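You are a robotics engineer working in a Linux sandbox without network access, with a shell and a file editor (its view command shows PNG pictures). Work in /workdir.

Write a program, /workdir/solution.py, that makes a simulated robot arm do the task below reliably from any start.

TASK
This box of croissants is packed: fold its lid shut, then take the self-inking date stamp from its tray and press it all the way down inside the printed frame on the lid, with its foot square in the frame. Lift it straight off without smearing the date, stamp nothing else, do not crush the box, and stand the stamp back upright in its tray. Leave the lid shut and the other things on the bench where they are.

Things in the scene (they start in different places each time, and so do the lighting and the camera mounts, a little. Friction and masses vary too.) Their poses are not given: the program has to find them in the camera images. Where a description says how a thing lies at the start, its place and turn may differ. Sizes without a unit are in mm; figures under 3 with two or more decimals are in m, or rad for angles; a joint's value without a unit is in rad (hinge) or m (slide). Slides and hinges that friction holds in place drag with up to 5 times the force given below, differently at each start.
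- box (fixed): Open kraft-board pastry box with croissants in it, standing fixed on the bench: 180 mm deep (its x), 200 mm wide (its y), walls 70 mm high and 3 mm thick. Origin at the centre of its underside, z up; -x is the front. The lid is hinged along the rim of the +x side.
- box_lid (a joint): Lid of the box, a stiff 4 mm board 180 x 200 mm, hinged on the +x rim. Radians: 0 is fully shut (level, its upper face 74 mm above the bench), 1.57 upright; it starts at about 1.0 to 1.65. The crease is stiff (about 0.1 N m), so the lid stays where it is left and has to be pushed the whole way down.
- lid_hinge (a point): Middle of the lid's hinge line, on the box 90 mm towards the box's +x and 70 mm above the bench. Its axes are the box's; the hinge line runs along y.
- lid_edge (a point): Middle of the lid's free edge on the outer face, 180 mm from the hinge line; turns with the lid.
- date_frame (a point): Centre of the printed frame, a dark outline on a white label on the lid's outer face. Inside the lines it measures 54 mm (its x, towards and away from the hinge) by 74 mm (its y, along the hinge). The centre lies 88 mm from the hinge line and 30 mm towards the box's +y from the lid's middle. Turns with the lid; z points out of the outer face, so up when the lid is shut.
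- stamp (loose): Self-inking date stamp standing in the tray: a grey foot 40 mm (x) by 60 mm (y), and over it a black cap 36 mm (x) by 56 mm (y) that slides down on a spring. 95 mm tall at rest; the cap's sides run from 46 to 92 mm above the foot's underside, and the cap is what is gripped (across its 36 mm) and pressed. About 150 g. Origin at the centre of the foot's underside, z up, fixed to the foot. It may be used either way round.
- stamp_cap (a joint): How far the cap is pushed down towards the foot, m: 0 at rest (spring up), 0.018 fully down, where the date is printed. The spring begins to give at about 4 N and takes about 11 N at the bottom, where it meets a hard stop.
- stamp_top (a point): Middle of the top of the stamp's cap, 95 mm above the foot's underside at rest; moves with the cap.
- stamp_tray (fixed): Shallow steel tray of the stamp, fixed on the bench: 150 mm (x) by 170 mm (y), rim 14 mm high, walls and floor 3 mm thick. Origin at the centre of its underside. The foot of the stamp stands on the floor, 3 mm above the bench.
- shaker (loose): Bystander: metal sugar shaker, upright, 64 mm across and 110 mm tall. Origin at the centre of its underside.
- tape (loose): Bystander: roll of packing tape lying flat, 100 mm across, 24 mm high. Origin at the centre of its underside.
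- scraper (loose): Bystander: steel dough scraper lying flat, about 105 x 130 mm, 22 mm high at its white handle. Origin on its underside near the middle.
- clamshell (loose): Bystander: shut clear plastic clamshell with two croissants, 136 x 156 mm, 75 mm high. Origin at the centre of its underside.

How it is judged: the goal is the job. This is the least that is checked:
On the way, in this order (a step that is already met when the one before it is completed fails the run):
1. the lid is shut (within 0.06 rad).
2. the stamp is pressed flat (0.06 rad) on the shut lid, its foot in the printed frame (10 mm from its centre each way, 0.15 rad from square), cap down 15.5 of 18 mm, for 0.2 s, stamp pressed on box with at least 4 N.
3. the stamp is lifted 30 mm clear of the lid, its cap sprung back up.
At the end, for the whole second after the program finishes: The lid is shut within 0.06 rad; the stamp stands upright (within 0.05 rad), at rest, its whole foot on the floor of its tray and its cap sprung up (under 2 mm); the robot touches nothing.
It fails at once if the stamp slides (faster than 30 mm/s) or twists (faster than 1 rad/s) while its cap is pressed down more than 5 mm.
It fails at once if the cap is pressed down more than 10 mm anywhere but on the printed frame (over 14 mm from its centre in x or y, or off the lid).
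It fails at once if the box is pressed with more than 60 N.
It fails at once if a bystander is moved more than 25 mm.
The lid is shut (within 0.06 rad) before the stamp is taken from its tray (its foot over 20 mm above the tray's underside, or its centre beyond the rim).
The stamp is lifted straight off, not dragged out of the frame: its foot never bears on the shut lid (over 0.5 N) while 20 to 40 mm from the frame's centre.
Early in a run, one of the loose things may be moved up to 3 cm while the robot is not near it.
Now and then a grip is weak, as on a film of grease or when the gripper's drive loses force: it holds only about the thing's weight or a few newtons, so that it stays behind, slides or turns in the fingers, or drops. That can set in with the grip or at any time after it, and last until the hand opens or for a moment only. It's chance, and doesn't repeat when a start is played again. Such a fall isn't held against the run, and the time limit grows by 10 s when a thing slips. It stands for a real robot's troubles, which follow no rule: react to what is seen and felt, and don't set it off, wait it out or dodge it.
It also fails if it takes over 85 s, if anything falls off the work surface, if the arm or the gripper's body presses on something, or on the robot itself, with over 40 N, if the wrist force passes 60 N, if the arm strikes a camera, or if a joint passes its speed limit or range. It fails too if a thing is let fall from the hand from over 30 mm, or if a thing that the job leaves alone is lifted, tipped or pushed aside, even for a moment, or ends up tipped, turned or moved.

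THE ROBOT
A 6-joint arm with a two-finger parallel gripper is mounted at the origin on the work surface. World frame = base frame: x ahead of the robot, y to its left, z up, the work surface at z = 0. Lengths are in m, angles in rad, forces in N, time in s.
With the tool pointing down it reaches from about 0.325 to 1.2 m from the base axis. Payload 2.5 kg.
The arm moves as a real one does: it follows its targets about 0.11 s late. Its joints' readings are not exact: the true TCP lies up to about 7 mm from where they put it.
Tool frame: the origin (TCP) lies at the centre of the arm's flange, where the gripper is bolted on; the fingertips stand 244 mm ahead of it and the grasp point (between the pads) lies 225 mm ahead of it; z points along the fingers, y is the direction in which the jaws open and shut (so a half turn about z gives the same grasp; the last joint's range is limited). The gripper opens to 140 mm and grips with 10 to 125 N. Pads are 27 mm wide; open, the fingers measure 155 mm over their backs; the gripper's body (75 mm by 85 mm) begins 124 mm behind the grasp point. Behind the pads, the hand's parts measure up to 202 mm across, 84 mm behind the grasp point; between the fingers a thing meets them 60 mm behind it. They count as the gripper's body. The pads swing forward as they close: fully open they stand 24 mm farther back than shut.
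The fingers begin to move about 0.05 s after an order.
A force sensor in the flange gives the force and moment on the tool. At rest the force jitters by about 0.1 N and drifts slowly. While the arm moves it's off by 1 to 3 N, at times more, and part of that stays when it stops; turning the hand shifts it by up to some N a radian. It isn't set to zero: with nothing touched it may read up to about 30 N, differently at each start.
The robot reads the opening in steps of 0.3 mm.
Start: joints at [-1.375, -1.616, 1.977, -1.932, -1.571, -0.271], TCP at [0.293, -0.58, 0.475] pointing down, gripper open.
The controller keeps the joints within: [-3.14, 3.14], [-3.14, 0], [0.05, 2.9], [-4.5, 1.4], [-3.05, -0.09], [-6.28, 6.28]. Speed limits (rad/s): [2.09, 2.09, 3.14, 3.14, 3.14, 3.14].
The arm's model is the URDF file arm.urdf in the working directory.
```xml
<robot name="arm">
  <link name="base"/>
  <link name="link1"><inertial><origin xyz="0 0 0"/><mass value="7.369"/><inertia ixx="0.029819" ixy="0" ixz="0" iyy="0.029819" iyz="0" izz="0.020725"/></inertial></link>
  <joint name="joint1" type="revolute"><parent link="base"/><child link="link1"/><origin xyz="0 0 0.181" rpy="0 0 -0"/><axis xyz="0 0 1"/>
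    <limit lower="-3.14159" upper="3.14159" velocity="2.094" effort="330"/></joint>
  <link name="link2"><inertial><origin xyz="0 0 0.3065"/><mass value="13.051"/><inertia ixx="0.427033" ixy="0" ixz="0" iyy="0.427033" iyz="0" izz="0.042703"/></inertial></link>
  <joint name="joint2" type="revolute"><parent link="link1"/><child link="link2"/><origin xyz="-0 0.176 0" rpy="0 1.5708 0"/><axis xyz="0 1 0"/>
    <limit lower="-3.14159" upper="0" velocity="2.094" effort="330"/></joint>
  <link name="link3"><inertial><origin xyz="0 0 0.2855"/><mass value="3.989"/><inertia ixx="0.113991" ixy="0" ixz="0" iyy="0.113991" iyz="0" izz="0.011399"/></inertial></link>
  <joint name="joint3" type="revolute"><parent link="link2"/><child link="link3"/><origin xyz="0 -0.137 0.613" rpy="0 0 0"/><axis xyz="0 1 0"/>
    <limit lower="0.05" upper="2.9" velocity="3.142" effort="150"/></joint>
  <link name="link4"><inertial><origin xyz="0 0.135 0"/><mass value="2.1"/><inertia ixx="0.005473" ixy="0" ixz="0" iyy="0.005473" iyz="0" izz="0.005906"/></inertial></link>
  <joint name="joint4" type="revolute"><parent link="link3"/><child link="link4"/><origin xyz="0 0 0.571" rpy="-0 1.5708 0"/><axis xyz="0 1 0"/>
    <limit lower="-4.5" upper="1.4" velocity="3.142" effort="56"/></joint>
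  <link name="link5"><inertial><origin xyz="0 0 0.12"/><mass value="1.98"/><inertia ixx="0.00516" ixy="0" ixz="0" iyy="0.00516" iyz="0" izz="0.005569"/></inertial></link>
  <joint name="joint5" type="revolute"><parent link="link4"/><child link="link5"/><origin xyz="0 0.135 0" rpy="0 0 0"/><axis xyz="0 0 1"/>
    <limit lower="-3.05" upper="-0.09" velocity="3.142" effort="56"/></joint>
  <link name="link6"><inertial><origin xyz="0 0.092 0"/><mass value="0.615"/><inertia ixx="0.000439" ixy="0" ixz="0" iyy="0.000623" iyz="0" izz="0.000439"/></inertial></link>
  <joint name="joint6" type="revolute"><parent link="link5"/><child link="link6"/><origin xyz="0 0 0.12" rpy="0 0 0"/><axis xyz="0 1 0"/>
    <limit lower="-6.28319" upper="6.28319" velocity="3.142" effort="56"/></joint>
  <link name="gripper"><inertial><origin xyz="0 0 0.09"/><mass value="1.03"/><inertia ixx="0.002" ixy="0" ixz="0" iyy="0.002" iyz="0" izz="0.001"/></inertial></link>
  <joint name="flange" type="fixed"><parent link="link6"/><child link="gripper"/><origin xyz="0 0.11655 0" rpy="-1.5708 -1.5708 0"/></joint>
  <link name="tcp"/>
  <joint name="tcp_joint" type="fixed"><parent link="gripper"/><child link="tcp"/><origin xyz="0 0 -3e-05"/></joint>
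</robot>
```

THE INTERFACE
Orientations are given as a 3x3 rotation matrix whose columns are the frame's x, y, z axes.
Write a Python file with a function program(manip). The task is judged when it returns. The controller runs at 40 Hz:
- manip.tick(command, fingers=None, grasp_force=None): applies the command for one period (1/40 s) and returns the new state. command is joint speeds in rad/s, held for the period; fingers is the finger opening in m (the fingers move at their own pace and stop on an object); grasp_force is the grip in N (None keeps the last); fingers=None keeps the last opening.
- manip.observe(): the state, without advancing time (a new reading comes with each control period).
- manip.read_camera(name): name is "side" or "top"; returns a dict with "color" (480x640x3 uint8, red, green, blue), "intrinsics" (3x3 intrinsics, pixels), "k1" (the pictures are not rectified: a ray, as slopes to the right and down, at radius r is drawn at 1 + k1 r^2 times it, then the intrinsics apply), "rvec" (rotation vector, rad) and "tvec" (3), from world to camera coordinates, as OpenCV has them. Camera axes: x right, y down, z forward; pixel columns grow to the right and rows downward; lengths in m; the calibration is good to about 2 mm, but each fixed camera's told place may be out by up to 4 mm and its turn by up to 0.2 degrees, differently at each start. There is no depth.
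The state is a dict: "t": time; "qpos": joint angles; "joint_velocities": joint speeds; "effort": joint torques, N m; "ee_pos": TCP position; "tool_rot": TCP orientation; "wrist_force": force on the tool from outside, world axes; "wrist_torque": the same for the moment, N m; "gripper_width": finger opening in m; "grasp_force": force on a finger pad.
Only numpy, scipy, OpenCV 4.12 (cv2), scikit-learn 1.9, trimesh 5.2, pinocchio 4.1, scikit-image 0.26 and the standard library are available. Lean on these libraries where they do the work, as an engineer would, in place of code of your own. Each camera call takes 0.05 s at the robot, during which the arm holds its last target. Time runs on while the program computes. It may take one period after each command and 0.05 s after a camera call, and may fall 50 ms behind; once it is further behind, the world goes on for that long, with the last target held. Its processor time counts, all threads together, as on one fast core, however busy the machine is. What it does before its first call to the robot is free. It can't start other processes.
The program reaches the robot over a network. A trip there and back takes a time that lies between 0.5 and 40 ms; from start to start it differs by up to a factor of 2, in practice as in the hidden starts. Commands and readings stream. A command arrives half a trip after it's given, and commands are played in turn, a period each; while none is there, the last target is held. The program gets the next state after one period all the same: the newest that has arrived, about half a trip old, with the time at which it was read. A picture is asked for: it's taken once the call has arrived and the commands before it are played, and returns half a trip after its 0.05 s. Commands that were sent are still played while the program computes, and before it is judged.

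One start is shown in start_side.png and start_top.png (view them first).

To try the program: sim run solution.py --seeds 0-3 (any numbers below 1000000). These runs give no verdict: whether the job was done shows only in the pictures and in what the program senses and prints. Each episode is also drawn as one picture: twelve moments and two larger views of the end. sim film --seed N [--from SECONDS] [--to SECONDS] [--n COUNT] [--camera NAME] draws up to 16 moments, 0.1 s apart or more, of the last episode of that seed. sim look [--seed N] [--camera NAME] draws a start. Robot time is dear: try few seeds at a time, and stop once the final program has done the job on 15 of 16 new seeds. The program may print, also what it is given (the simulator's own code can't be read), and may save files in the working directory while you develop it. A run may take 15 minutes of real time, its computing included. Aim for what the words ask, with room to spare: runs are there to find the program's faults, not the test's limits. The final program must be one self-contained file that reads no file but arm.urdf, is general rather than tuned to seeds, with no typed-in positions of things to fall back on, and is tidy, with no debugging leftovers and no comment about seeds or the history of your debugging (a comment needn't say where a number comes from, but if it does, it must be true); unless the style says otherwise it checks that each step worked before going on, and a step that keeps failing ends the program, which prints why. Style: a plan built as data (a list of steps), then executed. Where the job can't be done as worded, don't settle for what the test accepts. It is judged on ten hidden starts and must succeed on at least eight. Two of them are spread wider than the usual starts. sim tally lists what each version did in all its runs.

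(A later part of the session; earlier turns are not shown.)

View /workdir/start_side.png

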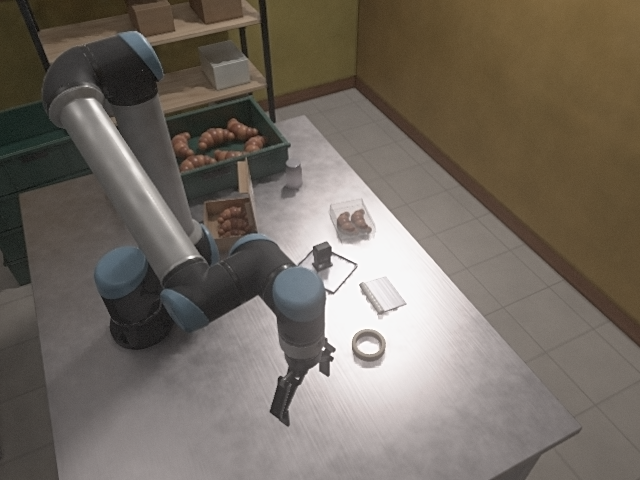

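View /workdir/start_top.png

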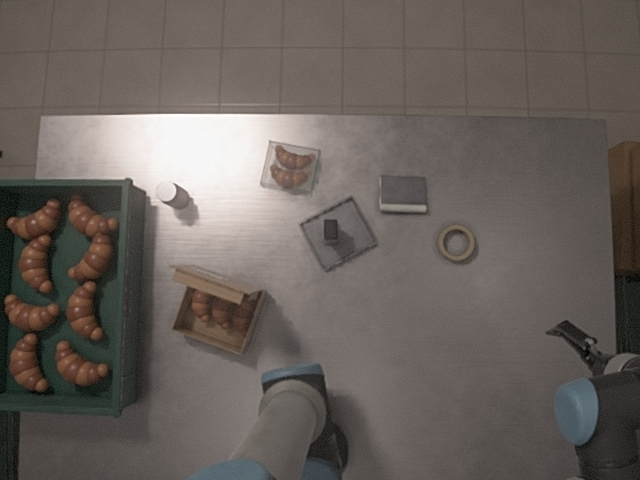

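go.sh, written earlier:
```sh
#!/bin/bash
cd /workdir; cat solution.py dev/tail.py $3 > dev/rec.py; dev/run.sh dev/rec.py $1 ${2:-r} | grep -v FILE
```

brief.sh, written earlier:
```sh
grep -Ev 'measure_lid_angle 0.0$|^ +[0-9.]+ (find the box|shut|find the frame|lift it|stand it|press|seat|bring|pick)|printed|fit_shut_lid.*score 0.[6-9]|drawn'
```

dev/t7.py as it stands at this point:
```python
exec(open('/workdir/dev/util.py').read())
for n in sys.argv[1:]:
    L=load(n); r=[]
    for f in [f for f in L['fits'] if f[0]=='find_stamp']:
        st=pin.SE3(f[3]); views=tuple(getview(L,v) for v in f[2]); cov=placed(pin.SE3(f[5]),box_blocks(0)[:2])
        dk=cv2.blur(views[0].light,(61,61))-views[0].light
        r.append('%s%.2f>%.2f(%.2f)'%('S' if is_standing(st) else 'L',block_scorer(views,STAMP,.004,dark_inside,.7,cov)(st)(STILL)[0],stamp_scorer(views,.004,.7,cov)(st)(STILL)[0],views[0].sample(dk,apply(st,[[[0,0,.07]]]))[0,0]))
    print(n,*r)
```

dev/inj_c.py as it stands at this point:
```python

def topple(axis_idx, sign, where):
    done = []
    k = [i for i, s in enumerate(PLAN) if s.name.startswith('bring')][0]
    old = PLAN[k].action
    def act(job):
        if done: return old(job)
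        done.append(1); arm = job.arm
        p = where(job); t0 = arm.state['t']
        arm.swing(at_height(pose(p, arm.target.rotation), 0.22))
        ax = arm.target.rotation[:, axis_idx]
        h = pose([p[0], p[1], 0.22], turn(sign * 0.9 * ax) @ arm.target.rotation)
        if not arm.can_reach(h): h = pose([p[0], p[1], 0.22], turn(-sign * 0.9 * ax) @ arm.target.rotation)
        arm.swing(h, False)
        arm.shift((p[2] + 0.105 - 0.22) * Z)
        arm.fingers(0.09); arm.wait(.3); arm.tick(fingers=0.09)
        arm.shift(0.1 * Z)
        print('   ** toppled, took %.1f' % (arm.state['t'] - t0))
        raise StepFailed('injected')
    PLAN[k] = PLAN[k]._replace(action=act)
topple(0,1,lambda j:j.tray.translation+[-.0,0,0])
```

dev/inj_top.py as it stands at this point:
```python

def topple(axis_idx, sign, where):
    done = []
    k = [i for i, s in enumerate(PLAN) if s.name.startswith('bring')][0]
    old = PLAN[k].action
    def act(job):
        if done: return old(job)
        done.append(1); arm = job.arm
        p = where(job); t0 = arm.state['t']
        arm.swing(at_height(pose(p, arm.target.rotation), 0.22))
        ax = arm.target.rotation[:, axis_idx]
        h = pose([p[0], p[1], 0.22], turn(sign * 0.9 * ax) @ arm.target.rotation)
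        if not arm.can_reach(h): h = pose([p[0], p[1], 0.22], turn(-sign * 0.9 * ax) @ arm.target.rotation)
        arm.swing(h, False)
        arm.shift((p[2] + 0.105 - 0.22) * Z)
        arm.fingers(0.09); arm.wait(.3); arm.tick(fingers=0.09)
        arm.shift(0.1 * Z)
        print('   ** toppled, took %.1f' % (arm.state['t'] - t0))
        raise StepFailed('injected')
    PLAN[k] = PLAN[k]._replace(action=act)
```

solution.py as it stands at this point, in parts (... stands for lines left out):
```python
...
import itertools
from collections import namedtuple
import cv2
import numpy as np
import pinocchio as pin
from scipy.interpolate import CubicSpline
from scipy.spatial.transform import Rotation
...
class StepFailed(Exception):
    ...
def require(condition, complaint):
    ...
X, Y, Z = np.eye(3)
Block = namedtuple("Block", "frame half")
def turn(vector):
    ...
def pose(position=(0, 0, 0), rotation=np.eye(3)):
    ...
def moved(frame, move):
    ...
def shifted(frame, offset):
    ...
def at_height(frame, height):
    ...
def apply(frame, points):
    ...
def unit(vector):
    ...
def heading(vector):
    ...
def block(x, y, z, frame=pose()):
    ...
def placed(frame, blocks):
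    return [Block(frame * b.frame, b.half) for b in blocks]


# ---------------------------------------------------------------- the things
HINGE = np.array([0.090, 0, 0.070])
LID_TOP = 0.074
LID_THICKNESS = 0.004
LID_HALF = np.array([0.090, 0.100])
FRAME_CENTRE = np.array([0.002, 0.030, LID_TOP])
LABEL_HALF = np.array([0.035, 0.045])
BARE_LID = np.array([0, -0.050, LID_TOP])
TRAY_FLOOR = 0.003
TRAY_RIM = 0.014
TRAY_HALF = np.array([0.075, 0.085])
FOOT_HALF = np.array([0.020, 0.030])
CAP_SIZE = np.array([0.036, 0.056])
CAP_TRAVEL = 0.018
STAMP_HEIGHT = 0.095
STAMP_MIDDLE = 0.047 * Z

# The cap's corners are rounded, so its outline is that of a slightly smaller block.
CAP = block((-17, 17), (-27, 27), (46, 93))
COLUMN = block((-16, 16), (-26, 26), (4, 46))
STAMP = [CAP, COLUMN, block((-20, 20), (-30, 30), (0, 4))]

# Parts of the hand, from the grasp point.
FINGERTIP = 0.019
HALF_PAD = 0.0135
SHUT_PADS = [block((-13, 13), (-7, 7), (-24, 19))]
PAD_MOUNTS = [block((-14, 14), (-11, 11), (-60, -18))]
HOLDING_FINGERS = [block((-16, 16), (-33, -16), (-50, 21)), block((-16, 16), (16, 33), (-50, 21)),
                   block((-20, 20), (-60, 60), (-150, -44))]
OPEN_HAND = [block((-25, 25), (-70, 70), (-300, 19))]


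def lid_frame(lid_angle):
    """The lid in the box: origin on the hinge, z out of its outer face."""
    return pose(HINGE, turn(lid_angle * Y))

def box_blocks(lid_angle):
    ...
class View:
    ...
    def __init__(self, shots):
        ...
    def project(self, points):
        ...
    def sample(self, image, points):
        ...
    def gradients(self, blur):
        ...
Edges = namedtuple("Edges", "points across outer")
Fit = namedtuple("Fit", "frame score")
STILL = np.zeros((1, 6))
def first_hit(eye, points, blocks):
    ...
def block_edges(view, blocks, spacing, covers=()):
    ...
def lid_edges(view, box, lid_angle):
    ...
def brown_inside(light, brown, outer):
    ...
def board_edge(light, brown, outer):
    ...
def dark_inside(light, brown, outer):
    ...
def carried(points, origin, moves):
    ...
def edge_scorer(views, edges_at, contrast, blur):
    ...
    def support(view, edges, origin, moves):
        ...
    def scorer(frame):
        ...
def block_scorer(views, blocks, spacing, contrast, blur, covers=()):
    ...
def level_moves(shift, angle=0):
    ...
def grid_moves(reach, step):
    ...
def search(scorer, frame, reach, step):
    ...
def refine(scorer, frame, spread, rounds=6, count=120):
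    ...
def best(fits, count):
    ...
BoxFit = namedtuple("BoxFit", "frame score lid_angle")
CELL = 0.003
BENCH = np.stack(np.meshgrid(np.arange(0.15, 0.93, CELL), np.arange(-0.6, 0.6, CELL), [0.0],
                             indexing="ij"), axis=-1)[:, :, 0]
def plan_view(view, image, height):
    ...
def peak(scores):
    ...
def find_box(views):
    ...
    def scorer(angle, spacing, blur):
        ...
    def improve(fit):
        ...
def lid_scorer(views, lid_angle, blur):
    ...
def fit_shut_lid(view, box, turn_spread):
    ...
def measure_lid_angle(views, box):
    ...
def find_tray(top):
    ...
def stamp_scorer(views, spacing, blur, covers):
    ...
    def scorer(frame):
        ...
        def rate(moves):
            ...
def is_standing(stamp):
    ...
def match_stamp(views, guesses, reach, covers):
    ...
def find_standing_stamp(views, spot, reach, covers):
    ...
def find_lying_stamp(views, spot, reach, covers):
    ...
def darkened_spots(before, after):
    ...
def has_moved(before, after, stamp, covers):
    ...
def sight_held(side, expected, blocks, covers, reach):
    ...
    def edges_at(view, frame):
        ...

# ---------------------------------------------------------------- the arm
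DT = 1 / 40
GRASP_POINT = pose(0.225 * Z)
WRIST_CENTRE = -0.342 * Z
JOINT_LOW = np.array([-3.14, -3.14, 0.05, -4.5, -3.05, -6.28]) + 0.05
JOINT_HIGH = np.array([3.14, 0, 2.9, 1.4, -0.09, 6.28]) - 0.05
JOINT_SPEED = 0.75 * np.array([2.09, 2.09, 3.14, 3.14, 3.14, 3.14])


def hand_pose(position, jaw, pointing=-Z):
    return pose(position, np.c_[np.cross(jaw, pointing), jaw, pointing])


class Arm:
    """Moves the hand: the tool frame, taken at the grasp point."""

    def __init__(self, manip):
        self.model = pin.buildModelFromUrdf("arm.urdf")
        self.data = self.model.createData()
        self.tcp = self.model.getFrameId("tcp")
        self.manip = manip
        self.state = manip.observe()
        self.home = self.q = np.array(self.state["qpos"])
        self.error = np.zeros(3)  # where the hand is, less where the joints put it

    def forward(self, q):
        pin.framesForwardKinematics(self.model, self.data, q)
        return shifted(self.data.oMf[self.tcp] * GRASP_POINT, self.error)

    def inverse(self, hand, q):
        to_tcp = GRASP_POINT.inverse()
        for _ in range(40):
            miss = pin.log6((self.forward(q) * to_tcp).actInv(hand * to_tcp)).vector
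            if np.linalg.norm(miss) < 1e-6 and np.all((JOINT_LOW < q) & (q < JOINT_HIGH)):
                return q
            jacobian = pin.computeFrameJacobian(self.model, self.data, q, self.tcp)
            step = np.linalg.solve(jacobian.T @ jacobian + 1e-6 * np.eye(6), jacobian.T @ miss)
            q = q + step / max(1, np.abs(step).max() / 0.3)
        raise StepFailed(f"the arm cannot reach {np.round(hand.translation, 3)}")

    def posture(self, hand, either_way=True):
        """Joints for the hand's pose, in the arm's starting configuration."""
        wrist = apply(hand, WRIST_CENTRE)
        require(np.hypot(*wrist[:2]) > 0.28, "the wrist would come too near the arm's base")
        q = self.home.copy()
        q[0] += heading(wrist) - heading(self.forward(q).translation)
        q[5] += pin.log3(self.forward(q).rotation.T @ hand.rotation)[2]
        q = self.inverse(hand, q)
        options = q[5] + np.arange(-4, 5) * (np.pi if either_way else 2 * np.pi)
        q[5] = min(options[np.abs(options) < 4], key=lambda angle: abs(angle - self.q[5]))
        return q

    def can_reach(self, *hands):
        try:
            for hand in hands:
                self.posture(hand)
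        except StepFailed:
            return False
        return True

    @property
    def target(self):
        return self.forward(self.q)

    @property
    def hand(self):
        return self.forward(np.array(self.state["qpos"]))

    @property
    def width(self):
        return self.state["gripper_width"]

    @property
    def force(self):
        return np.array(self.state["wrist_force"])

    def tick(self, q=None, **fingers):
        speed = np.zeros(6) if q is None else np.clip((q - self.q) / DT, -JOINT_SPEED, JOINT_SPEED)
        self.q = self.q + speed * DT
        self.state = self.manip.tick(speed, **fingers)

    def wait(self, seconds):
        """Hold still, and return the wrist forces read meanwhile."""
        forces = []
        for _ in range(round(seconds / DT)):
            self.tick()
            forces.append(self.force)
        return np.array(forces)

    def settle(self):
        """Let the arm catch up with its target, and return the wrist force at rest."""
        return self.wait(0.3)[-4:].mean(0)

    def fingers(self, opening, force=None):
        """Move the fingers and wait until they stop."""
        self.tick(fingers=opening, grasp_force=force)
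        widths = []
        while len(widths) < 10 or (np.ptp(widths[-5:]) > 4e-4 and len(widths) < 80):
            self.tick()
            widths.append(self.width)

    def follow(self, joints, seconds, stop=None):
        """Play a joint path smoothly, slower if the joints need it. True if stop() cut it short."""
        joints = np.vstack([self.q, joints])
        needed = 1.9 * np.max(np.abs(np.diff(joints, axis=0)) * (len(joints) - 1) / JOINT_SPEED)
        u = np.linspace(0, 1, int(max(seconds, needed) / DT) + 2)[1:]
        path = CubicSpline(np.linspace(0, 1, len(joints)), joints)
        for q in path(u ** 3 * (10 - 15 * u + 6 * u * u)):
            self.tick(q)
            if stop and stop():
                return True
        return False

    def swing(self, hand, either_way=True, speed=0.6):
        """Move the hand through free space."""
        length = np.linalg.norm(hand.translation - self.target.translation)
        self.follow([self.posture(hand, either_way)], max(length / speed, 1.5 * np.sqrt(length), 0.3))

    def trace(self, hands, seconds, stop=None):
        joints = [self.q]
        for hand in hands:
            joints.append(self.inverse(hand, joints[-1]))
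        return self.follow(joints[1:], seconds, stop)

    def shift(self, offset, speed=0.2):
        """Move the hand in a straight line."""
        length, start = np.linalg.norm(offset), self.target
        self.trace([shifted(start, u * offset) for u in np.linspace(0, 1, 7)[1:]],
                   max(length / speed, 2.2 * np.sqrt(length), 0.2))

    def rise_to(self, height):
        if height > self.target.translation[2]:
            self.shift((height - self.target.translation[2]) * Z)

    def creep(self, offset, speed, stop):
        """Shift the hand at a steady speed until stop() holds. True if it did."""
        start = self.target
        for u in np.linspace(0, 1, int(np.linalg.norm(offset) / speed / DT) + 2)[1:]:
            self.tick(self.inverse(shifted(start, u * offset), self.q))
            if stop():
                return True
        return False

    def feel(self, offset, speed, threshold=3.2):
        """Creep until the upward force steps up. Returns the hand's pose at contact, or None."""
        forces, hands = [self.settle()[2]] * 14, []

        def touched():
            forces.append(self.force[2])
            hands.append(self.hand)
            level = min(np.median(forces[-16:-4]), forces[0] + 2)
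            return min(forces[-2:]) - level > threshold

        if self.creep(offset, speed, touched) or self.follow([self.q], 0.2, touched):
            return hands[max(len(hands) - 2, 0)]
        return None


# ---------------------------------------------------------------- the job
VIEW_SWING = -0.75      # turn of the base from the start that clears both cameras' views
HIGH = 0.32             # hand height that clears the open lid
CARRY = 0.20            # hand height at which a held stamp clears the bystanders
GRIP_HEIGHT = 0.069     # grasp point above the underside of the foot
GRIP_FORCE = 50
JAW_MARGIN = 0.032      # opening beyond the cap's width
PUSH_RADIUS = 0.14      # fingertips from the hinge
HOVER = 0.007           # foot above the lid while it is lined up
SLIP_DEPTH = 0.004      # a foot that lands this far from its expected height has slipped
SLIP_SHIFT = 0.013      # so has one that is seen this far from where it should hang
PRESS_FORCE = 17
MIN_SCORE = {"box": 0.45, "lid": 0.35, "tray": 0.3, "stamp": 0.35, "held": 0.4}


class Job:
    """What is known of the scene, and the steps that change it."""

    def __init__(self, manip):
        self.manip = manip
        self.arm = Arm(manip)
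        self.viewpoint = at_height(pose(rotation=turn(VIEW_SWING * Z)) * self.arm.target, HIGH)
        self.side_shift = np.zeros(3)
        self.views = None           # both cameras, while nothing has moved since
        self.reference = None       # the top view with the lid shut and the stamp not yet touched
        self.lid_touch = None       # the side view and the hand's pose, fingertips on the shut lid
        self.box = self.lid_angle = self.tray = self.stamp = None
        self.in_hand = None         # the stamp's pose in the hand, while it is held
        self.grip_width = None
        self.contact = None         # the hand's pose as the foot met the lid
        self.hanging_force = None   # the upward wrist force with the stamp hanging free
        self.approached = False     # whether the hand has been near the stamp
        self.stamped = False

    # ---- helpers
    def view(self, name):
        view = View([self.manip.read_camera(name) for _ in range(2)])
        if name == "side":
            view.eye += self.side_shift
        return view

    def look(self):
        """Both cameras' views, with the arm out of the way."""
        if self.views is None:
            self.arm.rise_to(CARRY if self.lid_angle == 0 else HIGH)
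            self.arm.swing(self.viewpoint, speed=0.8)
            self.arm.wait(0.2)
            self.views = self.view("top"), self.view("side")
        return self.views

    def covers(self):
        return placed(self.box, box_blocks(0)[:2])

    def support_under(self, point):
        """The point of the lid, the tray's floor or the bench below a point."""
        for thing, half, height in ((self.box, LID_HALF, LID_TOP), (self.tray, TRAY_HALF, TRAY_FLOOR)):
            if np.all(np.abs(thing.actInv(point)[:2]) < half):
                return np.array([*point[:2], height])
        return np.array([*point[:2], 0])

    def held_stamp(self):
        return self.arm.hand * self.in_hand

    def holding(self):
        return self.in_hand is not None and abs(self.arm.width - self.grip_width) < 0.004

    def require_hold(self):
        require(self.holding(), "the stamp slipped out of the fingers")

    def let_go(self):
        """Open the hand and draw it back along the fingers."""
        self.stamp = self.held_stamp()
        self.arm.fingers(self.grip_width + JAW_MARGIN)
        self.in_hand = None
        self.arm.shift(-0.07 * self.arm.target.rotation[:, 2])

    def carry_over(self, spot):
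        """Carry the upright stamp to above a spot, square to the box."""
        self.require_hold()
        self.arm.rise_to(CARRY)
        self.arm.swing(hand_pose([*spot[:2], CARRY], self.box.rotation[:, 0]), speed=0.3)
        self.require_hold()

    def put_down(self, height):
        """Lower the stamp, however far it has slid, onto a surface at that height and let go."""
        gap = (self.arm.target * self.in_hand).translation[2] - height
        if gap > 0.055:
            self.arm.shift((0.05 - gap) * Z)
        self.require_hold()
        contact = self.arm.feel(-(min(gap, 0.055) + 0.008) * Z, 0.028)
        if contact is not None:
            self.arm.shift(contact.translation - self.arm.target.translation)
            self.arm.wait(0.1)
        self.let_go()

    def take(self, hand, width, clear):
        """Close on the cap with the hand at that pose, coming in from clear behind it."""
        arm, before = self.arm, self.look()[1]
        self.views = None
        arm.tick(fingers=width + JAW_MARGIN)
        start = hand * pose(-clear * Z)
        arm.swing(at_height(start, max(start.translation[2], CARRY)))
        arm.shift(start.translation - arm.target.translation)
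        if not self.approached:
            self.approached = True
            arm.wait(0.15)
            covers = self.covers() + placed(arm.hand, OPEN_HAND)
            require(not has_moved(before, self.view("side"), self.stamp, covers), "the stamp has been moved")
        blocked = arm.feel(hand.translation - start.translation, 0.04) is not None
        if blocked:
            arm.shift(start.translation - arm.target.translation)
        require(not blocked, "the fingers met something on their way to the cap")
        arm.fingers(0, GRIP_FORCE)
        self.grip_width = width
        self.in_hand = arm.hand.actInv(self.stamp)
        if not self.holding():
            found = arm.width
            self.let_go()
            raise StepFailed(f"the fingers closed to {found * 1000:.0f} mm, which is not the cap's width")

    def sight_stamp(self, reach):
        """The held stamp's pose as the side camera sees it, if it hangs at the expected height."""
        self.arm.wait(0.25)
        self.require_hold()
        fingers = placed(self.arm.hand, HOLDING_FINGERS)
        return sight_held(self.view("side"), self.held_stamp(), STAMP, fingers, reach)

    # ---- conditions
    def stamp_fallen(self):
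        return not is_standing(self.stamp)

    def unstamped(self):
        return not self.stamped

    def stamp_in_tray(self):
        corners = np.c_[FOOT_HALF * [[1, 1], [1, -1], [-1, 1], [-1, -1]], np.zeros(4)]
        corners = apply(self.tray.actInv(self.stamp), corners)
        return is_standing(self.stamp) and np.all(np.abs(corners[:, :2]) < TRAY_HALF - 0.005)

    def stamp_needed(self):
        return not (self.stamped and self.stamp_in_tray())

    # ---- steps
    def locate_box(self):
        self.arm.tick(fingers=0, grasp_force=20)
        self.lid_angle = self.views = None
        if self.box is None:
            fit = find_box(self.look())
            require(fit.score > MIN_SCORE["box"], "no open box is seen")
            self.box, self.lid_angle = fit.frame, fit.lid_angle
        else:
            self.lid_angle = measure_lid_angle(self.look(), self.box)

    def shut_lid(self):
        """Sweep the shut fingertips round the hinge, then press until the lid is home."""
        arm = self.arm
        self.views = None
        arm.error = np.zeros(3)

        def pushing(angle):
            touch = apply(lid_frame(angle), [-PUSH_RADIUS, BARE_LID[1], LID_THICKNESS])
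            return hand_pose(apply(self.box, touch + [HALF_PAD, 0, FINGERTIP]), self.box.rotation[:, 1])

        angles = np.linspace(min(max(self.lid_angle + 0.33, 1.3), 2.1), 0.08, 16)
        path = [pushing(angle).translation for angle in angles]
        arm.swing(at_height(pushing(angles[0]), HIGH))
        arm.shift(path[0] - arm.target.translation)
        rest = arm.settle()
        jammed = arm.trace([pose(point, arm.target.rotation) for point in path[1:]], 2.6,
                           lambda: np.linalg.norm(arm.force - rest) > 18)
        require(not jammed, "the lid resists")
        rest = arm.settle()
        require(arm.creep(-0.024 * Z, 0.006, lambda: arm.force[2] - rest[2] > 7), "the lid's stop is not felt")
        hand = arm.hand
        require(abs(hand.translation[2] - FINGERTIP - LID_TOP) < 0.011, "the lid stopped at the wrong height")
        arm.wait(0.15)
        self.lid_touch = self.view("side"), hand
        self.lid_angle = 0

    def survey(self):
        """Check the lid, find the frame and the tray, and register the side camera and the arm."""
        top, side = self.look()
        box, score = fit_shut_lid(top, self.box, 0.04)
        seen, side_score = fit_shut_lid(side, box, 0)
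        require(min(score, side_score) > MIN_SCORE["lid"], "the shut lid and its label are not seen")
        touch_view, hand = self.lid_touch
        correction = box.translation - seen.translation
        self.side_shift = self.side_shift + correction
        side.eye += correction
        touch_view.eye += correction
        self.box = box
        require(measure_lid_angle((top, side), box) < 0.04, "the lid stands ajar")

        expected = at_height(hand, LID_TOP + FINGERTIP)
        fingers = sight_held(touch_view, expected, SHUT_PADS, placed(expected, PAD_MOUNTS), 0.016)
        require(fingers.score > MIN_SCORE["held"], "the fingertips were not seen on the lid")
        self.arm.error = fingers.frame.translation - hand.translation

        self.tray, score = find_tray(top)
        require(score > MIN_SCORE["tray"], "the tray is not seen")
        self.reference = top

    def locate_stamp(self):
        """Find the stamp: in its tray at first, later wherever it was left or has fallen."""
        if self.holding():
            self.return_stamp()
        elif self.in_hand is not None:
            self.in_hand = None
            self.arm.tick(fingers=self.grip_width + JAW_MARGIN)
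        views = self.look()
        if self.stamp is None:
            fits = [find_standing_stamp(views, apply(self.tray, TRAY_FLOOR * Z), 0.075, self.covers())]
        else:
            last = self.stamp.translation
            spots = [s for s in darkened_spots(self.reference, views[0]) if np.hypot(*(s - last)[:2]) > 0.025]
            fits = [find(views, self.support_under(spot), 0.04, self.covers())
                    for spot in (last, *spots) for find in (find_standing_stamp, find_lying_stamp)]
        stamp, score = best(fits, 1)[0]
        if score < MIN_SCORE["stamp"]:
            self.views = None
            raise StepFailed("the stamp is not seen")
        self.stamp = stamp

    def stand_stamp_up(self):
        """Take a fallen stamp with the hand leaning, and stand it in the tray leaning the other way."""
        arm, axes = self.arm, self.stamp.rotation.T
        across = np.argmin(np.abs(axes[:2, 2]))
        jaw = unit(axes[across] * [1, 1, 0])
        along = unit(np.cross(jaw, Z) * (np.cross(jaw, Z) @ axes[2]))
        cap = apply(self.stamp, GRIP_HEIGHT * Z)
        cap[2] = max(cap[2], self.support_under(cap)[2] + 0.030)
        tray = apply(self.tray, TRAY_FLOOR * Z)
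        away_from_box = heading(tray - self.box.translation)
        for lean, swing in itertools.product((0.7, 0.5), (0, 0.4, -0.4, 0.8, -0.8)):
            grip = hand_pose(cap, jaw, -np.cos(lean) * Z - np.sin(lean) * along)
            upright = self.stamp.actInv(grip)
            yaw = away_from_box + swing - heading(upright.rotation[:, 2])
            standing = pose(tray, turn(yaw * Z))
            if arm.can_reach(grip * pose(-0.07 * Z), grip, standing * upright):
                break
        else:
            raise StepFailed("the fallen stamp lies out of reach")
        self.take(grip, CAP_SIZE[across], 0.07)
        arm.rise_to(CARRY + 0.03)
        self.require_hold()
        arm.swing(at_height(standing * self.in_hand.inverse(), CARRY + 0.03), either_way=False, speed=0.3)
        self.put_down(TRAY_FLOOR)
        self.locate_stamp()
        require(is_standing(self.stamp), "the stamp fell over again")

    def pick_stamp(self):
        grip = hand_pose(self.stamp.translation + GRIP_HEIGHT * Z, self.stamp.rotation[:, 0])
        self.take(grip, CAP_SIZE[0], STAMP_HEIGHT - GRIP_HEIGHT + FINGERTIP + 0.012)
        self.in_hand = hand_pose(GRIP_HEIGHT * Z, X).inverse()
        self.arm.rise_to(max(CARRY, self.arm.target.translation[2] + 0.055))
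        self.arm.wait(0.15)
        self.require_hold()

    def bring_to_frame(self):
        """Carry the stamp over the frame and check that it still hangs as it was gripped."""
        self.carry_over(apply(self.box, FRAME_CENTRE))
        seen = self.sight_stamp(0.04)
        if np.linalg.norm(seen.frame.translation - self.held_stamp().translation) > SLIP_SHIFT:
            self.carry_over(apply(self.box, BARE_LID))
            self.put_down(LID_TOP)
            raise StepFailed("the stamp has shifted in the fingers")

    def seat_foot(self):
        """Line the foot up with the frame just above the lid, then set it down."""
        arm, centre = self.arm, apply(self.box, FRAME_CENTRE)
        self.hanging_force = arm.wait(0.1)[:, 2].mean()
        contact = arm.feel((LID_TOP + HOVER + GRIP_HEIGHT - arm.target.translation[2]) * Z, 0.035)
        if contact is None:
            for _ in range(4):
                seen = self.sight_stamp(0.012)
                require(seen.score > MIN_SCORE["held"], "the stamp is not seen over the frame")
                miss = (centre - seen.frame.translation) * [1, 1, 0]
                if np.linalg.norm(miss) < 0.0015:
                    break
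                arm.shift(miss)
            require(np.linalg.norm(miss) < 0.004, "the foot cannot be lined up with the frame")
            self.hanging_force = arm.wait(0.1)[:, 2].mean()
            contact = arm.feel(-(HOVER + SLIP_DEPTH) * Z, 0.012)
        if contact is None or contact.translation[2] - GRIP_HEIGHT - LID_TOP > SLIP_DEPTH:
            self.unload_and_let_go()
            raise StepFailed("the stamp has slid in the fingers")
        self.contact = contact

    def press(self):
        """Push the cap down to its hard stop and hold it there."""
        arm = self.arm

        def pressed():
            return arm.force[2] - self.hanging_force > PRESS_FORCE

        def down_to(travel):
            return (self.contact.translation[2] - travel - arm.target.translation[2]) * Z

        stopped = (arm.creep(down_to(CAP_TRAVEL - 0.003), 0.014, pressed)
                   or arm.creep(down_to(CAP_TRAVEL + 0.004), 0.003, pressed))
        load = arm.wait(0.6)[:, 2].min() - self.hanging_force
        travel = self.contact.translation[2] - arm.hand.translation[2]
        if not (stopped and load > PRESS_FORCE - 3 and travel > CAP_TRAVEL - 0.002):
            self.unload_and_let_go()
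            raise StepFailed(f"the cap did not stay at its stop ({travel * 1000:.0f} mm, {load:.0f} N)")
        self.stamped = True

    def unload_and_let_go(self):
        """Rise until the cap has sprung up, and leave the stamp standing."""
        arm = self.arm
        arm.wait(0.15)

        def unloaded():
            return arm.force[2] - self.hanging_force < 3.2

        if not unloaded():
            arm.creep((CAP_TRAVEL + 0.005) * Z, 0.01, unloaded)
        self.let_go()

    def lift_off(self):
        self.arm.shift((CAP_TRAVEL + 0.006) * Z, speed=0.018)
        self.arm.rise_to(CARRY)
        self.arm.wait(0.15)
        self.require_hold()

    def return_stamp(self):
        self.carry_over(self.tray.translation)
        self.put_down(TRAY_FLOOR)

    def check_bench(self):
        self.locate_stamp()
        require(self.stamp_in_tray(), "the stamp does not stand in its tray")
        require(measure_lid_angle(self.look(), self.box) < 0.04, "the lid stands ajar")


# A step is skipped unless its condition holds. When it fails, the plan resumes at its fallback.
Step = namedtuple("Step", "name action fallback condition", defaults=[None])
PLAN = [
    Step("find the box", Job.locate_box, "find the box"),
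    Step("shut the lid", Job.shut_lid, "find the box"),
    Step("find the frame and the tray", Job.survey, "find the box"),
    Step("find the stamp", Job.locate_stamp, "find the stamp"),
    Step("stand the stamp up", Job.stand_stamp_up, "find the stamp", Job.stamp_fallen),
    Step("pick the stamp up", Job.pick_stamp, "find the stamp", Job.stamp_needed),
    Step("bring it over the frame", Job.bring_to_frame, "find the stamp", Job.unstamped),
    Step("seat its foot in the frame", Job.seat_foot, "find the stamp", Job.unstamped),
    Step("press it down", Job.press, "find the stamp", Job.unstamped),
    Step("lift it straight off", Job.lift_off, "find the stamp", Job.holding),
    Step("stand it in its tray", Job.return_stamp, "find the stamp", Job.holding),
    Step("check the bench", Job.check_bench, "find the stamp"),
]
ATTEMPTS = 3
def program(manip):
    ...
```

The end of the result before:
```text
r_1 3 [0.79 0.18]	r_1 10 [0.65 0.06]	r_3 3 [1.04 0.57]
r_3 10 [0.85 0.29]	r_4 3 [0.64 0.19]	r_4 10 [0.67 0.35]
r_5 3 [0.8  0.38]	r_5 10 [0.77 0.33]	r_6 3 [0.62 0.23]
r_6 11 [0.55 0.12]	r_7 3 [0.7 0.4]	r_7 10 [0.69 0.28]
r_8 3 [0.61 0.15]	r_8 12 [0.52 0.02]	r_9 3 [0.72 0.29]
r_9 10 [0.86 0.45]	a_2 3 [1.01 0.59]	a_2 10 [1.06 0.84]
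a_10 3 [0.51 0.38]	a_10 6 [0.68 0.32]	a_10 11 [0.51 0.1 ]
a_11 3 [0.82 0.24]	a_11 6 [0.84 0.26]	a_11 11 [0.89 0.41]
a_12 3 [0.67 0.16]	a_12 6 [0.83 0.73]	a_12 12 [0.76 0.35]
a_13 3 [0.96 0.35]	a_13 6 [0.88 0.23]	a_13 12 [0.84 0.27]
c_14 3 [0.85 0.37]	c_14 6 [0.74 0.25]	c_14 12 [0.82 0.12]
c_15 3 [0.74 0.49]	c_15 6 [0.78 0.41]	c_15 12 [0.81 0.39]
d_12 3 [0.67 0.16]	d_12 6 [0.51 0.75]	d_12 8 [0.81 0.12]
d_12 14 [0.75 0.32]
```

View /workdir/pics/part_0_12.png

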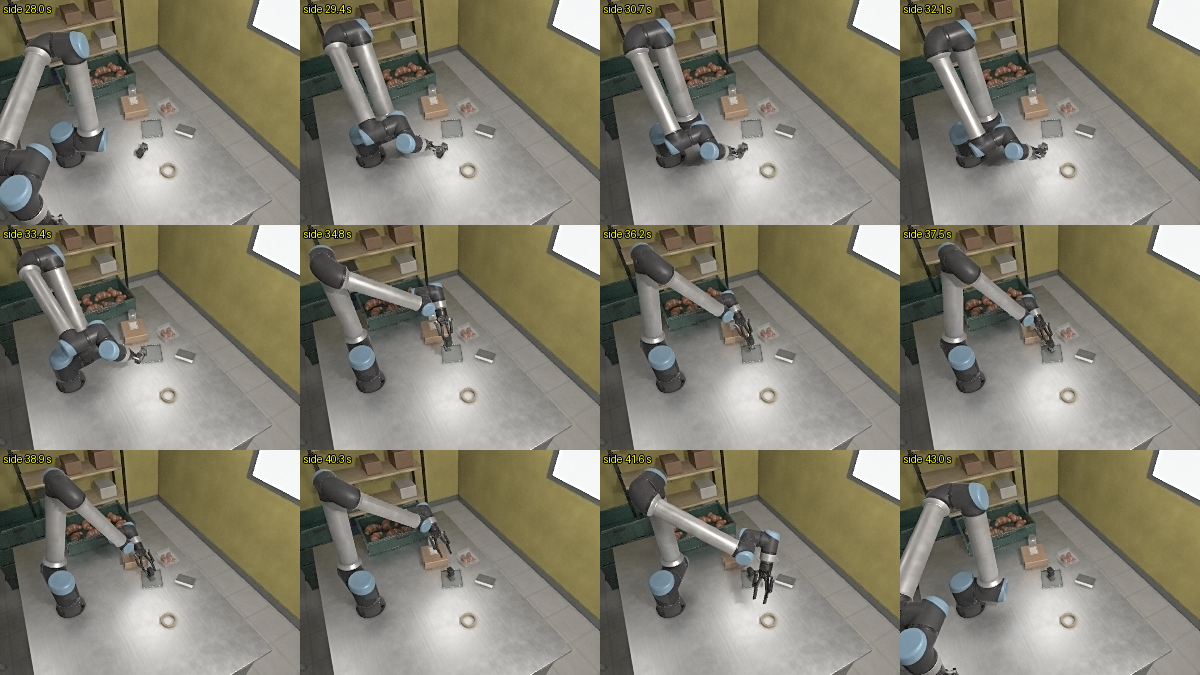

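```bash
cd /workdir; python - <<'E'
s=open('/workdir/solution.py').read()
def rep(a,b):
    global s
    assert s.count(a)==1,a
    s=s.replace(a,b)
def between(a,b,new):
    global s
    i=s.index(a);j=s.index(b,i); s=s[:i]+new+s[j:]
between('    def feel(','# ---------------------------------------------------------------- the job','''    def feel(self, offset, speed):
        """Creep until the upward force steps up and stays up. The hand's pose at contact, or None."""
        goal = self.target.translation + offset
        for _ in range(4):
            forces, levels, hands = [self.settle()[2]] * 14, [], [self.hand]

            def touched():
                forces.append(self.force[2])
                levels.append(min(np.median(forces[-16:-4]), forces[0] + 2))
                hands.append(self.hand)
                return min(forces[-2:]) - levels[-1] > TOUCH_FORCE

            if not (self.creep(goal - self.target.translation, speed, touched)
                    or self.follow([self.q], 0.2, touched)):
                return None
            if self.wait(0.25)[-4:, 2].mean() - levels[-1] > TOUCH_FORCE:
                return hands[-2]
        raise StepFailed("the wrist force is too unsteady to feel a contact")


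''')
rep('''JOINT_SPEED = 0.75''','''ELBOW_LIMIT = 2.7       # folded further, a leaning wrist comes near the upper arm
TOUCH_FORCE = 3.2       # less than the stamp's spring and weight, more than the sensor's noise
JOINT_SPEED = 0.75''')
between('    def can_reach','    @property','''    def can_reach(self, *hands):
        try:
            return all(self.posture(hand)[2] < ELBOW_LIMIT for hand in hands)
        except StepFailed:
            return False

''')
rep("VIEW_SWING = -0.75","VIEW_SWING = -0.95")
rep("JAW_MARGIN = 0.032","JAW_MARGIN = 0.028")
rep("SLIP_DEPTH = 0.004 ","SLIP_DEPTH = 0.0023")
rep("PRESS_FORCE = 17","PRESS_FORCE = 18")
rep('"stamp": 0.35, "held": 0.4','"stamp": 0.3, "held": 0.3')
rep("-(HOVER + SLIP_DEPTH) * Z","-(HOVER + 2 * SLIP_DEPTH) * Z")
rep("load > PRESS_FORCE - 3 and travel > CAP_TRAVEL - 0.002","load > PRESS_FORCE - 4 and travel > CAP_TRAVEL - 0.0015")
rep("- self.hanging_force < 3.2","- self.hanging_force < TOUCH_FORCE")
rep('''PAD_MOUNTS), 0.016)
        require(fingers.score > MIN_SCORE["held"], "the fingertips were not seen on the lid")
        self.arm.error = fingers.frame.translation - hand.translation
''','''PAD_MOUNTS), 0.02)
        actual = fingers.frame if fingers.score > MIN_SCORE["held"] else expected
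        self.arm.error = actual.translation - hand.translation
''')
between('    def stand_stamp_up','    def bring_to_frame','''    def fetch_stamp(self):
        """Stand a fallen or hemmed-in stamp in the tray, the hand leaning over the box if it leans."""
        arm = self.arm
        tray = apply(self.tray, TRAY_FLOOR * Z)
        away_from_box = heading(tray - self.box.translation)
        for (grip, width), swing in itertools.product(self.other_grips(), (0, 0.4, -0.4, 0.8, -0.8)):
            on_stamp = self.stamp.actInv(grip)
            standing = pose(tray, turn((away_from_box + swing - heading(on_stamp.rotation[:, 2])) * Z))
            if self.clears_box(grip, width) and arm.can_reach(grip * pose(-BACK_OFF * Z), grip, standing * on_stamp):
                break
        else:
            raise StepFailed("there is no way to grip the stamp where it lies")
        self.take(grip, width, 0.025)
        height = max(CARRY + 0.03, arm.target.translation[2] + 0.055)
        arm.rise_to(height)
        self.require_hold()
        arm.swing(at_height(standing * self.in_hand.inverse(), height), either_way=False, speed=0.3)
        self.put_down(TRAY_FLOOR)
        self.locate_stamp()
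        require(not self.stamp_awkward(), "the stamp did not stay upright")

    def pick_stamp(self):
        self.take(self.usual_grip(), CAP_SIZE[0], 0.04)
        self.in_hand = hand_pose(GRIP_HEIGHT * Z, X).inverse()
        self.arm.rise_to(max(CARRY, self.arm.target.translation[2] + 0.055))
        self.arm.wait(0.15)
        self.require_hold()

''')
rep('''    def take(self, hand, width, clear):
        """Close on the cap with the hand at that pose, coming in from clear behind it."""''','''    def usual_grip(self):
        return hand_pose(apply(self.stamp, GRIP_HEIGHT * Z), self.stamp.rotation[:, 0])

    def other_grips(self):
        """Hand poses and cap widths for a stamp that the usual grip does not suit."""
        axes, cap = self.stamp.rotation.T, apply(self.stamp, GRIP_HEIGHT * Z)
        if is_standing(self.stamp):
            return [(hand_pose(cap + rise * Z, axes[i]), CAP_SIZE[i]) for rise in (0, 0.027) for i in (0, 1)]
        across = np.argmin(np.abs(axes[:2, 2]))
        jaw = unit(axes[across] * [1, 1, 0])
        to_cap = np.cross(jaw, Z) * np.sign(np.cross(jaw, Z) @ axes[2])
        cap[2] = max(cap[2], max(self.support_under(cap)[2] + 0.006, TRAY_RIM) + 0.023)
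        return [(hand_pose(cap, jaw, -np.cos(lean) * Z - np.sin(lean) * to_cap), CAP_SIZE[across])
                for lean in (0.7, 0.5)]

    def clears_box(self, hand, width):
        """Whether the hand at that pose, opened for that width, keeps off the box."""
        reach = (width + JAW_MARGIN) / 2
        points = [[x * half, y * (reach + extra), z] for z, half, extra in HAND_PROFILE
                  for x in (-1, 1) for y in (-1, 0, 1)]
        points = apply(self.box.actInv(hand), points)
        return not np.any(np.all(np.abs(points) < [*(LID_HALF + 0.003), LID_TOP + 0.002], axis=1))

    def take(self, hand, width, speed):
        """Close on the cap with the hand at that pose, feeling the way in along the fingers."""''')
rep("hand * pose(-clear * Z)","hand * pose(-BACK_OFF * Z)")
rep("start.translation, 0.04) is not None","start.translation, speed) is not None")
rep("self.arm.shift(-0.07 * self.arm","self.arm.shift(-BACK_OFF * self.arm")
rep("PUSH_RADIUS = 0.14 ","BACK_OFF = 0.058        # drawn back this far, the fingertips are clear of the cap\nPUSH_RADIUS = 0.14 ")
rep('''OPEN_HAND = ''','''# Its outline: place along the fingers, half thickness, and reach beyond the pads' faces.
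HAND_PROFILE = [(0.019, 0.014, 0.008), (0, 0.014, 0.008), (-0.018, 0.014, 0.014),
                (-0.05, 0.02, 0.03), (-0.084, 0.02, 0.05), (-0.124, 0.043, 0.05)]
OPEN_HAND = ''')
rep('''    def stamp_fallen(self):
        return not is_standing(self.stamp)
''','''    def stamp_awkward(self):
        return not (is_standing(self.stamp) and self.clears_box(self.usual_grip(), CAP_SIZE[0]))
''')
rep('''Step("stand the stamp up", Job.stand_stamp_up, "find the stamp", Job.stamp_fallen)''','''Step("fetch it to its tray", Job.fetch_stamp, "find the stamp", Job.stamp_awkward)''')
rep("STAMP_HEIGHT = 0.095\n","")
open('/workdir/solution.py','w').write(s)
E
cat > dev/t10.py <<'E'
exec(open('/workdir/dev/util.py').read())
L=load('d_12'); print('q3 max',max(s['qpos'][2] for t,s in L['ticks']))
import glob
for n in glob.glob('data/r_*.pkl'):
    L=pickle.load(open(n,'rb'))
    T=[s for t,s in L['ticks'] if t.startswith('seat')]
    if not T: continue
    f=np.array([s['wrist_force'][2] for s in T])[:65]
    P=[s for t,s in L['ticks'] if t.startswith('press')][-1]['wrist_force']-T[70]['wrist_force']
    print(n,'step noise %.2f'%max(min(f[i-1:i+1])-np.median(f[i-15:i-3]) for i in range(15,65)),P.round(1))
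E
python dev/t10.py
sed -i 's/sign \* 0.9 \* ax/sign * 1.2 * ax/g; s/p\[2\] + 0.105/p[2] + 0.085/' dev/inj_top.py
mk(){ cat dev/inj_base.py > dev/inj_$1.py; echo "$2" >> dev/inj_$1.py; }
mk e "inject('press',0.7,5,0.040)"; mk f "inject('bring',0.5,2,0.0375)"
(cat dev/inj_top.py; echo "topple(0,1,lambda j:j.tray.translation+[-.0,0,0])") > dev/inj_c.py
dev/go.sh 16-16 e dev/inj_e.py | bash dev/brief.sh; dev/go.sh 17-18 f dev/inj_f.py | bash dev/brief.sh;  dev/go.sh 3-4 c dev/inj_c.py | bash dev/brief.sh
```

```text
q3 max 2.6504873336661827
data/r_3.pkl step noise 0.82 [-6.2 -0.1 19.2]
data/r_8.pkl step noise 0.65 [-6.8  4.1 20.6]
data/r_9.pkl step noise 0.72 [-5.8 -3.1 18.8]
data/r_6.pkl step noise 0.63 [-5.1  2.4 19.1]
data/r_5.pkl step noise 0.67 [-6.2 -1.  20.3]
data/r_4.pkl step noise 0.93 [-5.2  4.4 18. ]
data/r_1.pkl step noise 1.04 [-4.9 -3.2 18.5]
data/r_7.pkl step noise 1.02 [-6.8  1.4 18.6]
seed 16: ran (65.39 s, 2.84 s of it while the program computed)
  peaks (forces smoothed over 0.04 s; joint_speed as a share of its limit): {'wrist_N': 22.9, 'joint_speed': 0.73}
         find_box [0.5493 0.1767 0.    ] yaw -0.12 up 1.00 score 0.82 [1.39]
         sight_held [0.5021 0.1293 0.093 ] yaw -0.12 up -1.00 score 1.36 off [-5.6 -2.1  0. ]
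         find_tray [ 0.4171 -0.0626  0.    ] yaw 0.33 up 1.00 score 0.66 []
          arm err [-5.6 -2.1 -3. ] side [-1.2 -3.3  0. ]
      14.8 find the stamp
         find_standing_stamp [ 0.443  -0.0829  0.003 ] yaw 3.09 up 1.00 score 0.81 []
          has_moved False
         sight_held [0.551  0.1998 0.1309] yaw 3.03 up 1.00 score 0.47 off [ 2.2 -3.3  0. ]
         sight_held [0.5493 0.1995 0.0809] yaw 3.03 up 1.00 score 0.77 off [ 0.6 -3.6  0. ]
         sight_held [0.5485 0.2032 0.0809] yaw 3.03 up 1.00 score 0.79 off [ 0.2 -3.5  0. ]
          contact dz 0.9
       ** injected at 28.6
    33.8 s: could not press it down: the cap did not stay at its stop (22 mm, 9 N)
      33.8 find the stamp
          darkened_spots [array([0.555, 0.228, 0.   ]), array([0.549, 0.168, 0.   ])]
         find_standing_stamp [0.5447 0.2017 0.074 ] yaw 2.98 up 1.00 score 0.84 []
         find_lying_stamp [0.5348 0.1609 0.1096] yaw 2.89 up 0.08 score 0.75 []
         find_standing_stamp [0.5447 0.2017 0.074 ] yaw 2.98 up 1.00 score 0.85 []
         find_lying_stamp [0.535  0.1606 0.1098] yaw 2.89 up 0.09 score 0.75 []
         sight_held [0.5539 0.2051 0.1309] yaw 3.03 up 1.00 score 0.45 off [5.2 1.9 0. ]
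         sight_held [0.5496 0.2045 0.0809] yaw 3.03 up 1.00 score 0.80 off [0.8 1.4 0. ]
         sight_held [0.5486 0.2036 0.0809] yaw 3.03 up 1.00 score 0.79 off [0.6 1.9 0. ]
          contact dz 0.3
          travel 18.4 force 21.6
      59.8 check the bench
          darkened_spots [array([ 0.411, -0.048,  0.   ]), array([0.42 , 0.012, 0.   ])]
         find_standing_stamp [ 0.4173 -0.0591  0.003 ] yaw 3.07 up 1.00 score 0.83 []
         find_lying_stamp [0.4337 0.0031 0.0233] yaw -0.22 up 0.04 score 0.44 []
         find_standing_stamp [ 0.4182 -0.0485  0.003 ] yaw -0.08 up 1.00 score 0.58 []
         find_lying_stamp [0.4331 0.0031 0.0238] yaw -0.21 up 0.04 score 0.45 []
    Done: the lid is shut and stamped, and the stamp stands in its tray.
1 run
seed 17: ran (55.46 s, 2.99 s of it while the program computed)
  peaks (forces smoothed over 0.04 s; joint_speed as a share of its limit): {'wrist_N': 24.4, 'joint_speed': 0.73}
         find_box [ 0.5174 -0.1552  0.    ] yaw -0.08 up 1.00 score 0.81 [1.6]
         sight_held [ 0.4709 -0.1929  0.093 ] yaw -0.08 up -1.00 score 1.40 off [-6.9  9.3  0. ]
         find_tray [0.4846 0.1123 0.    ] yaw 0.13 up 1.00 score 0.61 []
          arm err [-6.9  9.3 -3. ] side [-3.6  4.9  0. ]
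      13.4 find the stamp
         find_standing_stamp [0.4702 0.0957 0.003 ] yaw 2.91 up 1.00 score 0.82 []
          has_moved False
       ** injected at 21.4
         sight_held [ 0.5121 -0.1276  0.1309] yaw -0.09 up 1.00 score 0.88 off [-4.  -4.5  0. ]
    25.8 s: could not seat its foot in the frame: the stamp has slid in the fingers
      25.8 find the stamp
          darkened_spots [array([ 0.522, -0.132,  0.   ]), array([ 0.543, -0.189,  0.   ])]
         find_standing_stamp [ 0.5139 -0.1191  0.074 ] yaw -0.14 up 1.00 score 0.82 []
         find_lying_stamp [ 0.5355 -0.0618  0.0976] yaw -0.31 up 0.07 score 0.44 []
         find_standing_stamp [ 0.5147 -0.1225  0.074 ] yaw -0.04 up 1.00 score 0.58 []
         find_lying_stamp [ 0.4998 -0.1663  0.1085] yaw 2.67 up -0.51 score 0.54 []
         sight_held [ 0.5155 -0.1234  0.1309] yaw -0.09 up 1.00 score 0.91 off [-0.7 -0.2  0. ]
         sight_held [ 0.5158 -0.1234  0.0809] yaw -0.09 up 1.00 score 0.87 off [-0.4 -0.3  0. ]
          contact dz 0.1
          travel 18.3 force 22.2
      49.4 check the bench
          darkened_spots [array([0.492, 0.129, 0.   ]), array([0.513, 0.072, 0.   ])]
         find_standing_stamp [0.4818 0.1107 0.003 ] yaw 3.06 up 1.00 score 0.74 []
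         find_lying_stamp [0.4977 0.1587 0.0385] yaw -0.24 up 0.03 score 0.41 []
         find_standing_stamp [0.4818 0.1107 0.003 ] yaw 3.06 up 1.00 score 0.73 []
         find_lying_stamp [0.4978 0.1588 0.0385] yaw -0.24 up 0.04 score 0.41 []
    Done: the lid is shut and stamped, and the stamp stands in its tray.
seed 18: ran (60.85 s, 2.68 s of it while the program computed)
  peaks (forces smoothed over 0.04 s; joint_speed as a share of its limit): {'wrist_N': 23.83, 'joint_speed': 0.74}
         find_box [0.5118 0.2316 0.    ] yaw -0.29 up 1.00 score 0.81 [1.6]
         sight_held [0.4609 0.1984 0.093 ] yaw -0.29 up -1.00 score 1.37 off [-2.3  4.4  0. ]
         find_tray [ 0.4552 -0.1256  0.    ] yaw 0.08 up 1.00 score 0.53 []
          arm err [-2.3  4.4 -2.9] side [ 0.1 -8.9  0. ]
      14.9 find the stamp
         find_standing_stamp [ 0.433  -0.1435  0.003 ] yaw 0.61 up 1.00 score 0.67 []
          has_moved False
       ** injected at 22.6
         sight_held [0.5237 0.2495 0.1308] yaw -0.29 up 1.00 score 0.57 off [ 0.  -5.2  0. ]
         sight_held [0.5224 0.2506 0.0808] yaw -0.29 up 1.00 score 0.76 off [-1.2 -4.   0. ]
         sight_held [0.522  0.2512 0.0808] yaw -0.29 up 1.00 score 0.76 off [-3.1 -7.5  0. ]
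         sight_held [0.5242 0.2559 0.0809] yaw -0.29 up 1.00 score 0.79 off [-2.8 -6.3  0. ]
    30.1 s: could not seat its foot in the frame: the stamp has slid in the fingers
      30.1 find the stamp
          darkened_spots [array([0.537, 0.282, 0.   ]), array([0.597, 0.279, 0.   ])]
         find_standing_stamp [0.5257 0.2585 0.074 ] yaw -0.30 up 1.00 score 0.98 []
         find_lying_stamp [0.5128 0.2196 0.1014] yaw 2.83 up -0.49 score 0.85 []
         find_standing_stamp [0.5341 0.2566 0.074 ] yaw 1.52 up 1.00 score 0.37 []
         find_lying_stamp [0.6024 0.2454 0.1   ] yaw -0.63 up -0.09 score 0.23 []
         sight_held [0.5289 0.2552 0.1308] yaw -0.29 up 1.00 score 0.46 off [5.2 0.5 0. ]
         sight_held [0.5232 0.2558 0.0808] yaw -0.29 up 1.00 score 0.72 off [-0.5  1.1  0. ]
          contact dz 0.3
          travel 18.4 force 22.1
      56.2 check the bench
          darkened_spots [array([ 0.462, -0.111,  0.   ])]
         find_standing_stamp [ 0.4539 -0.117   0.003 ] yaw -0.35 up 1.00 score 0.86 []
         find_lying_stamp [ 0.48   -0.0618  0.0191] yaw -0.40 up 0.09 score 0.50 []
    Done: the lid is shut and stamped, and the stamp stands in its tray.
2 run
seed 3: ran (56.04 s, 2.58 s of it while the program computed)
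  peaks (forces smoothed over 0.04 s; joint_speed as a share of its limit): {'wrist_N': 20.95, 'joint_speed': 0.74}
         find_box [0.5327 0.0972 0.    ] yaw 0.04 up 1.00 score 0.82 [1.33]
         sight_held [0.4956 0.0467 0.093 ] yaw 0.04 up -1.00 score 1.40 off [-3.8  1.   0. ]
         find_tray [ 0.5042 -0.2457  0.    ] yaw -0.32 up 1.00 score 0.60 []
          arm err [-3.8  1.  -2.9] side [0.9 4.7 0. ]
      14.2 find the stamp
         find_standing_stamp [ 0.481  -0.2422  0.003 ] yaw 2.70 up 1.00 score 1.04 []
          has_moved False
       ** toppled, took 3.5
    24.1 s: could not bring it over the frame: injected
      24.1 find the stamp
          darkened_spots [array([ 0.456, -0.225,  0.   ])]
         find_standing_stamp [ 0.4752 -0.2327  0.003 ] yaw 2.71 up 1.00 score 1.04 []
         find_lying_stamp [ 0.4989 -0.1833  0.0234] yaw -0.48 up 0.29 score 0.53 []
         find_standing_stamp [ 0.4752 -0.2327  0.003 ] yaw 2.71 up 1.00 score 1.04 []
         find_lying_stamp [ 0.4995 -0.182   0.0225] yaw -0.48 up 0.26 score 0.55 []
         sight_held [0.5308 0.129  0.1309] yaw -3.09 up 1.00 score 1.06 off [-0.1  0.4  0. ]
         sight_held [0.5293 0.1279 0.0809] yaw -3.09 up 1.00 score 0.74 off [-1.5 -0.6  0. ]
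         sight_held [0.5318 0.128  0.0808] yaw -3.09 up 1.00 score 0.75 off [-0.7 -1.1  0. ]
          contact dz 0.3
          travel 18.5 force 20.2
      51.0 check the bench
          darkened_spots [array([ 0.513, -0.261,  0.   ]), array([ 0.474, -0.309,  0.   ])]
         find_standing_stamp [ 0.5034 -0.2459  0.003 ] yaw 0.11 up 1.00 score 0.86 []
         find_lying_stamp [ 0.5307 -0.1926  0.028 ] yaw -1.90 up 0.18 score 0.32 []
         find_standing_stamp [ 0.5004 -0.2463  0.003 ] yaw 0.96 up 1.00 score 0.58 []
         find_lying_stamp [ 0.4642 -0.3053  0.0421] yaw 2.99 up -0.01 score 0.27 []
    Done: the lid is shut and stamped, and the stamp stands in its tray.
seed 4: stopped at 22.87 s: the arm or the gripper's body pressed on something with over 40 N (gripper body on clamshell_c0) (22.87 s, 1.03 s of it while the program computed)
  peaks (forces smoothed over 0.04 s; joint_speed as a share of its limit): {'wrist_N': 45.76, 'joint_speed': 0.73}
         find_box [ 0.5088 -0.2369  0.    ] yaw -0.29 up 1.00 score 0.74 [1.57]
         sight_held [ 0.4555 -0.2687  0.093 ] yaw -0.29 up -1.00 score 1.35 off [-4.7  5.9  0. ]
         find_tray [0.6138 0.1604 0.    ] yaw -0.32 up 1.00 score 0.68 []
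          arm err [-4.7  5.9 -3. ] side [ 0.4 -0.4  0. ]
      13.0 find the stamp
         find_standing_stamp [0.5963 0.1539 0.003 ] yaw 2.52 up 1.00 score 0.64 []
          has_moved False
2 run
```

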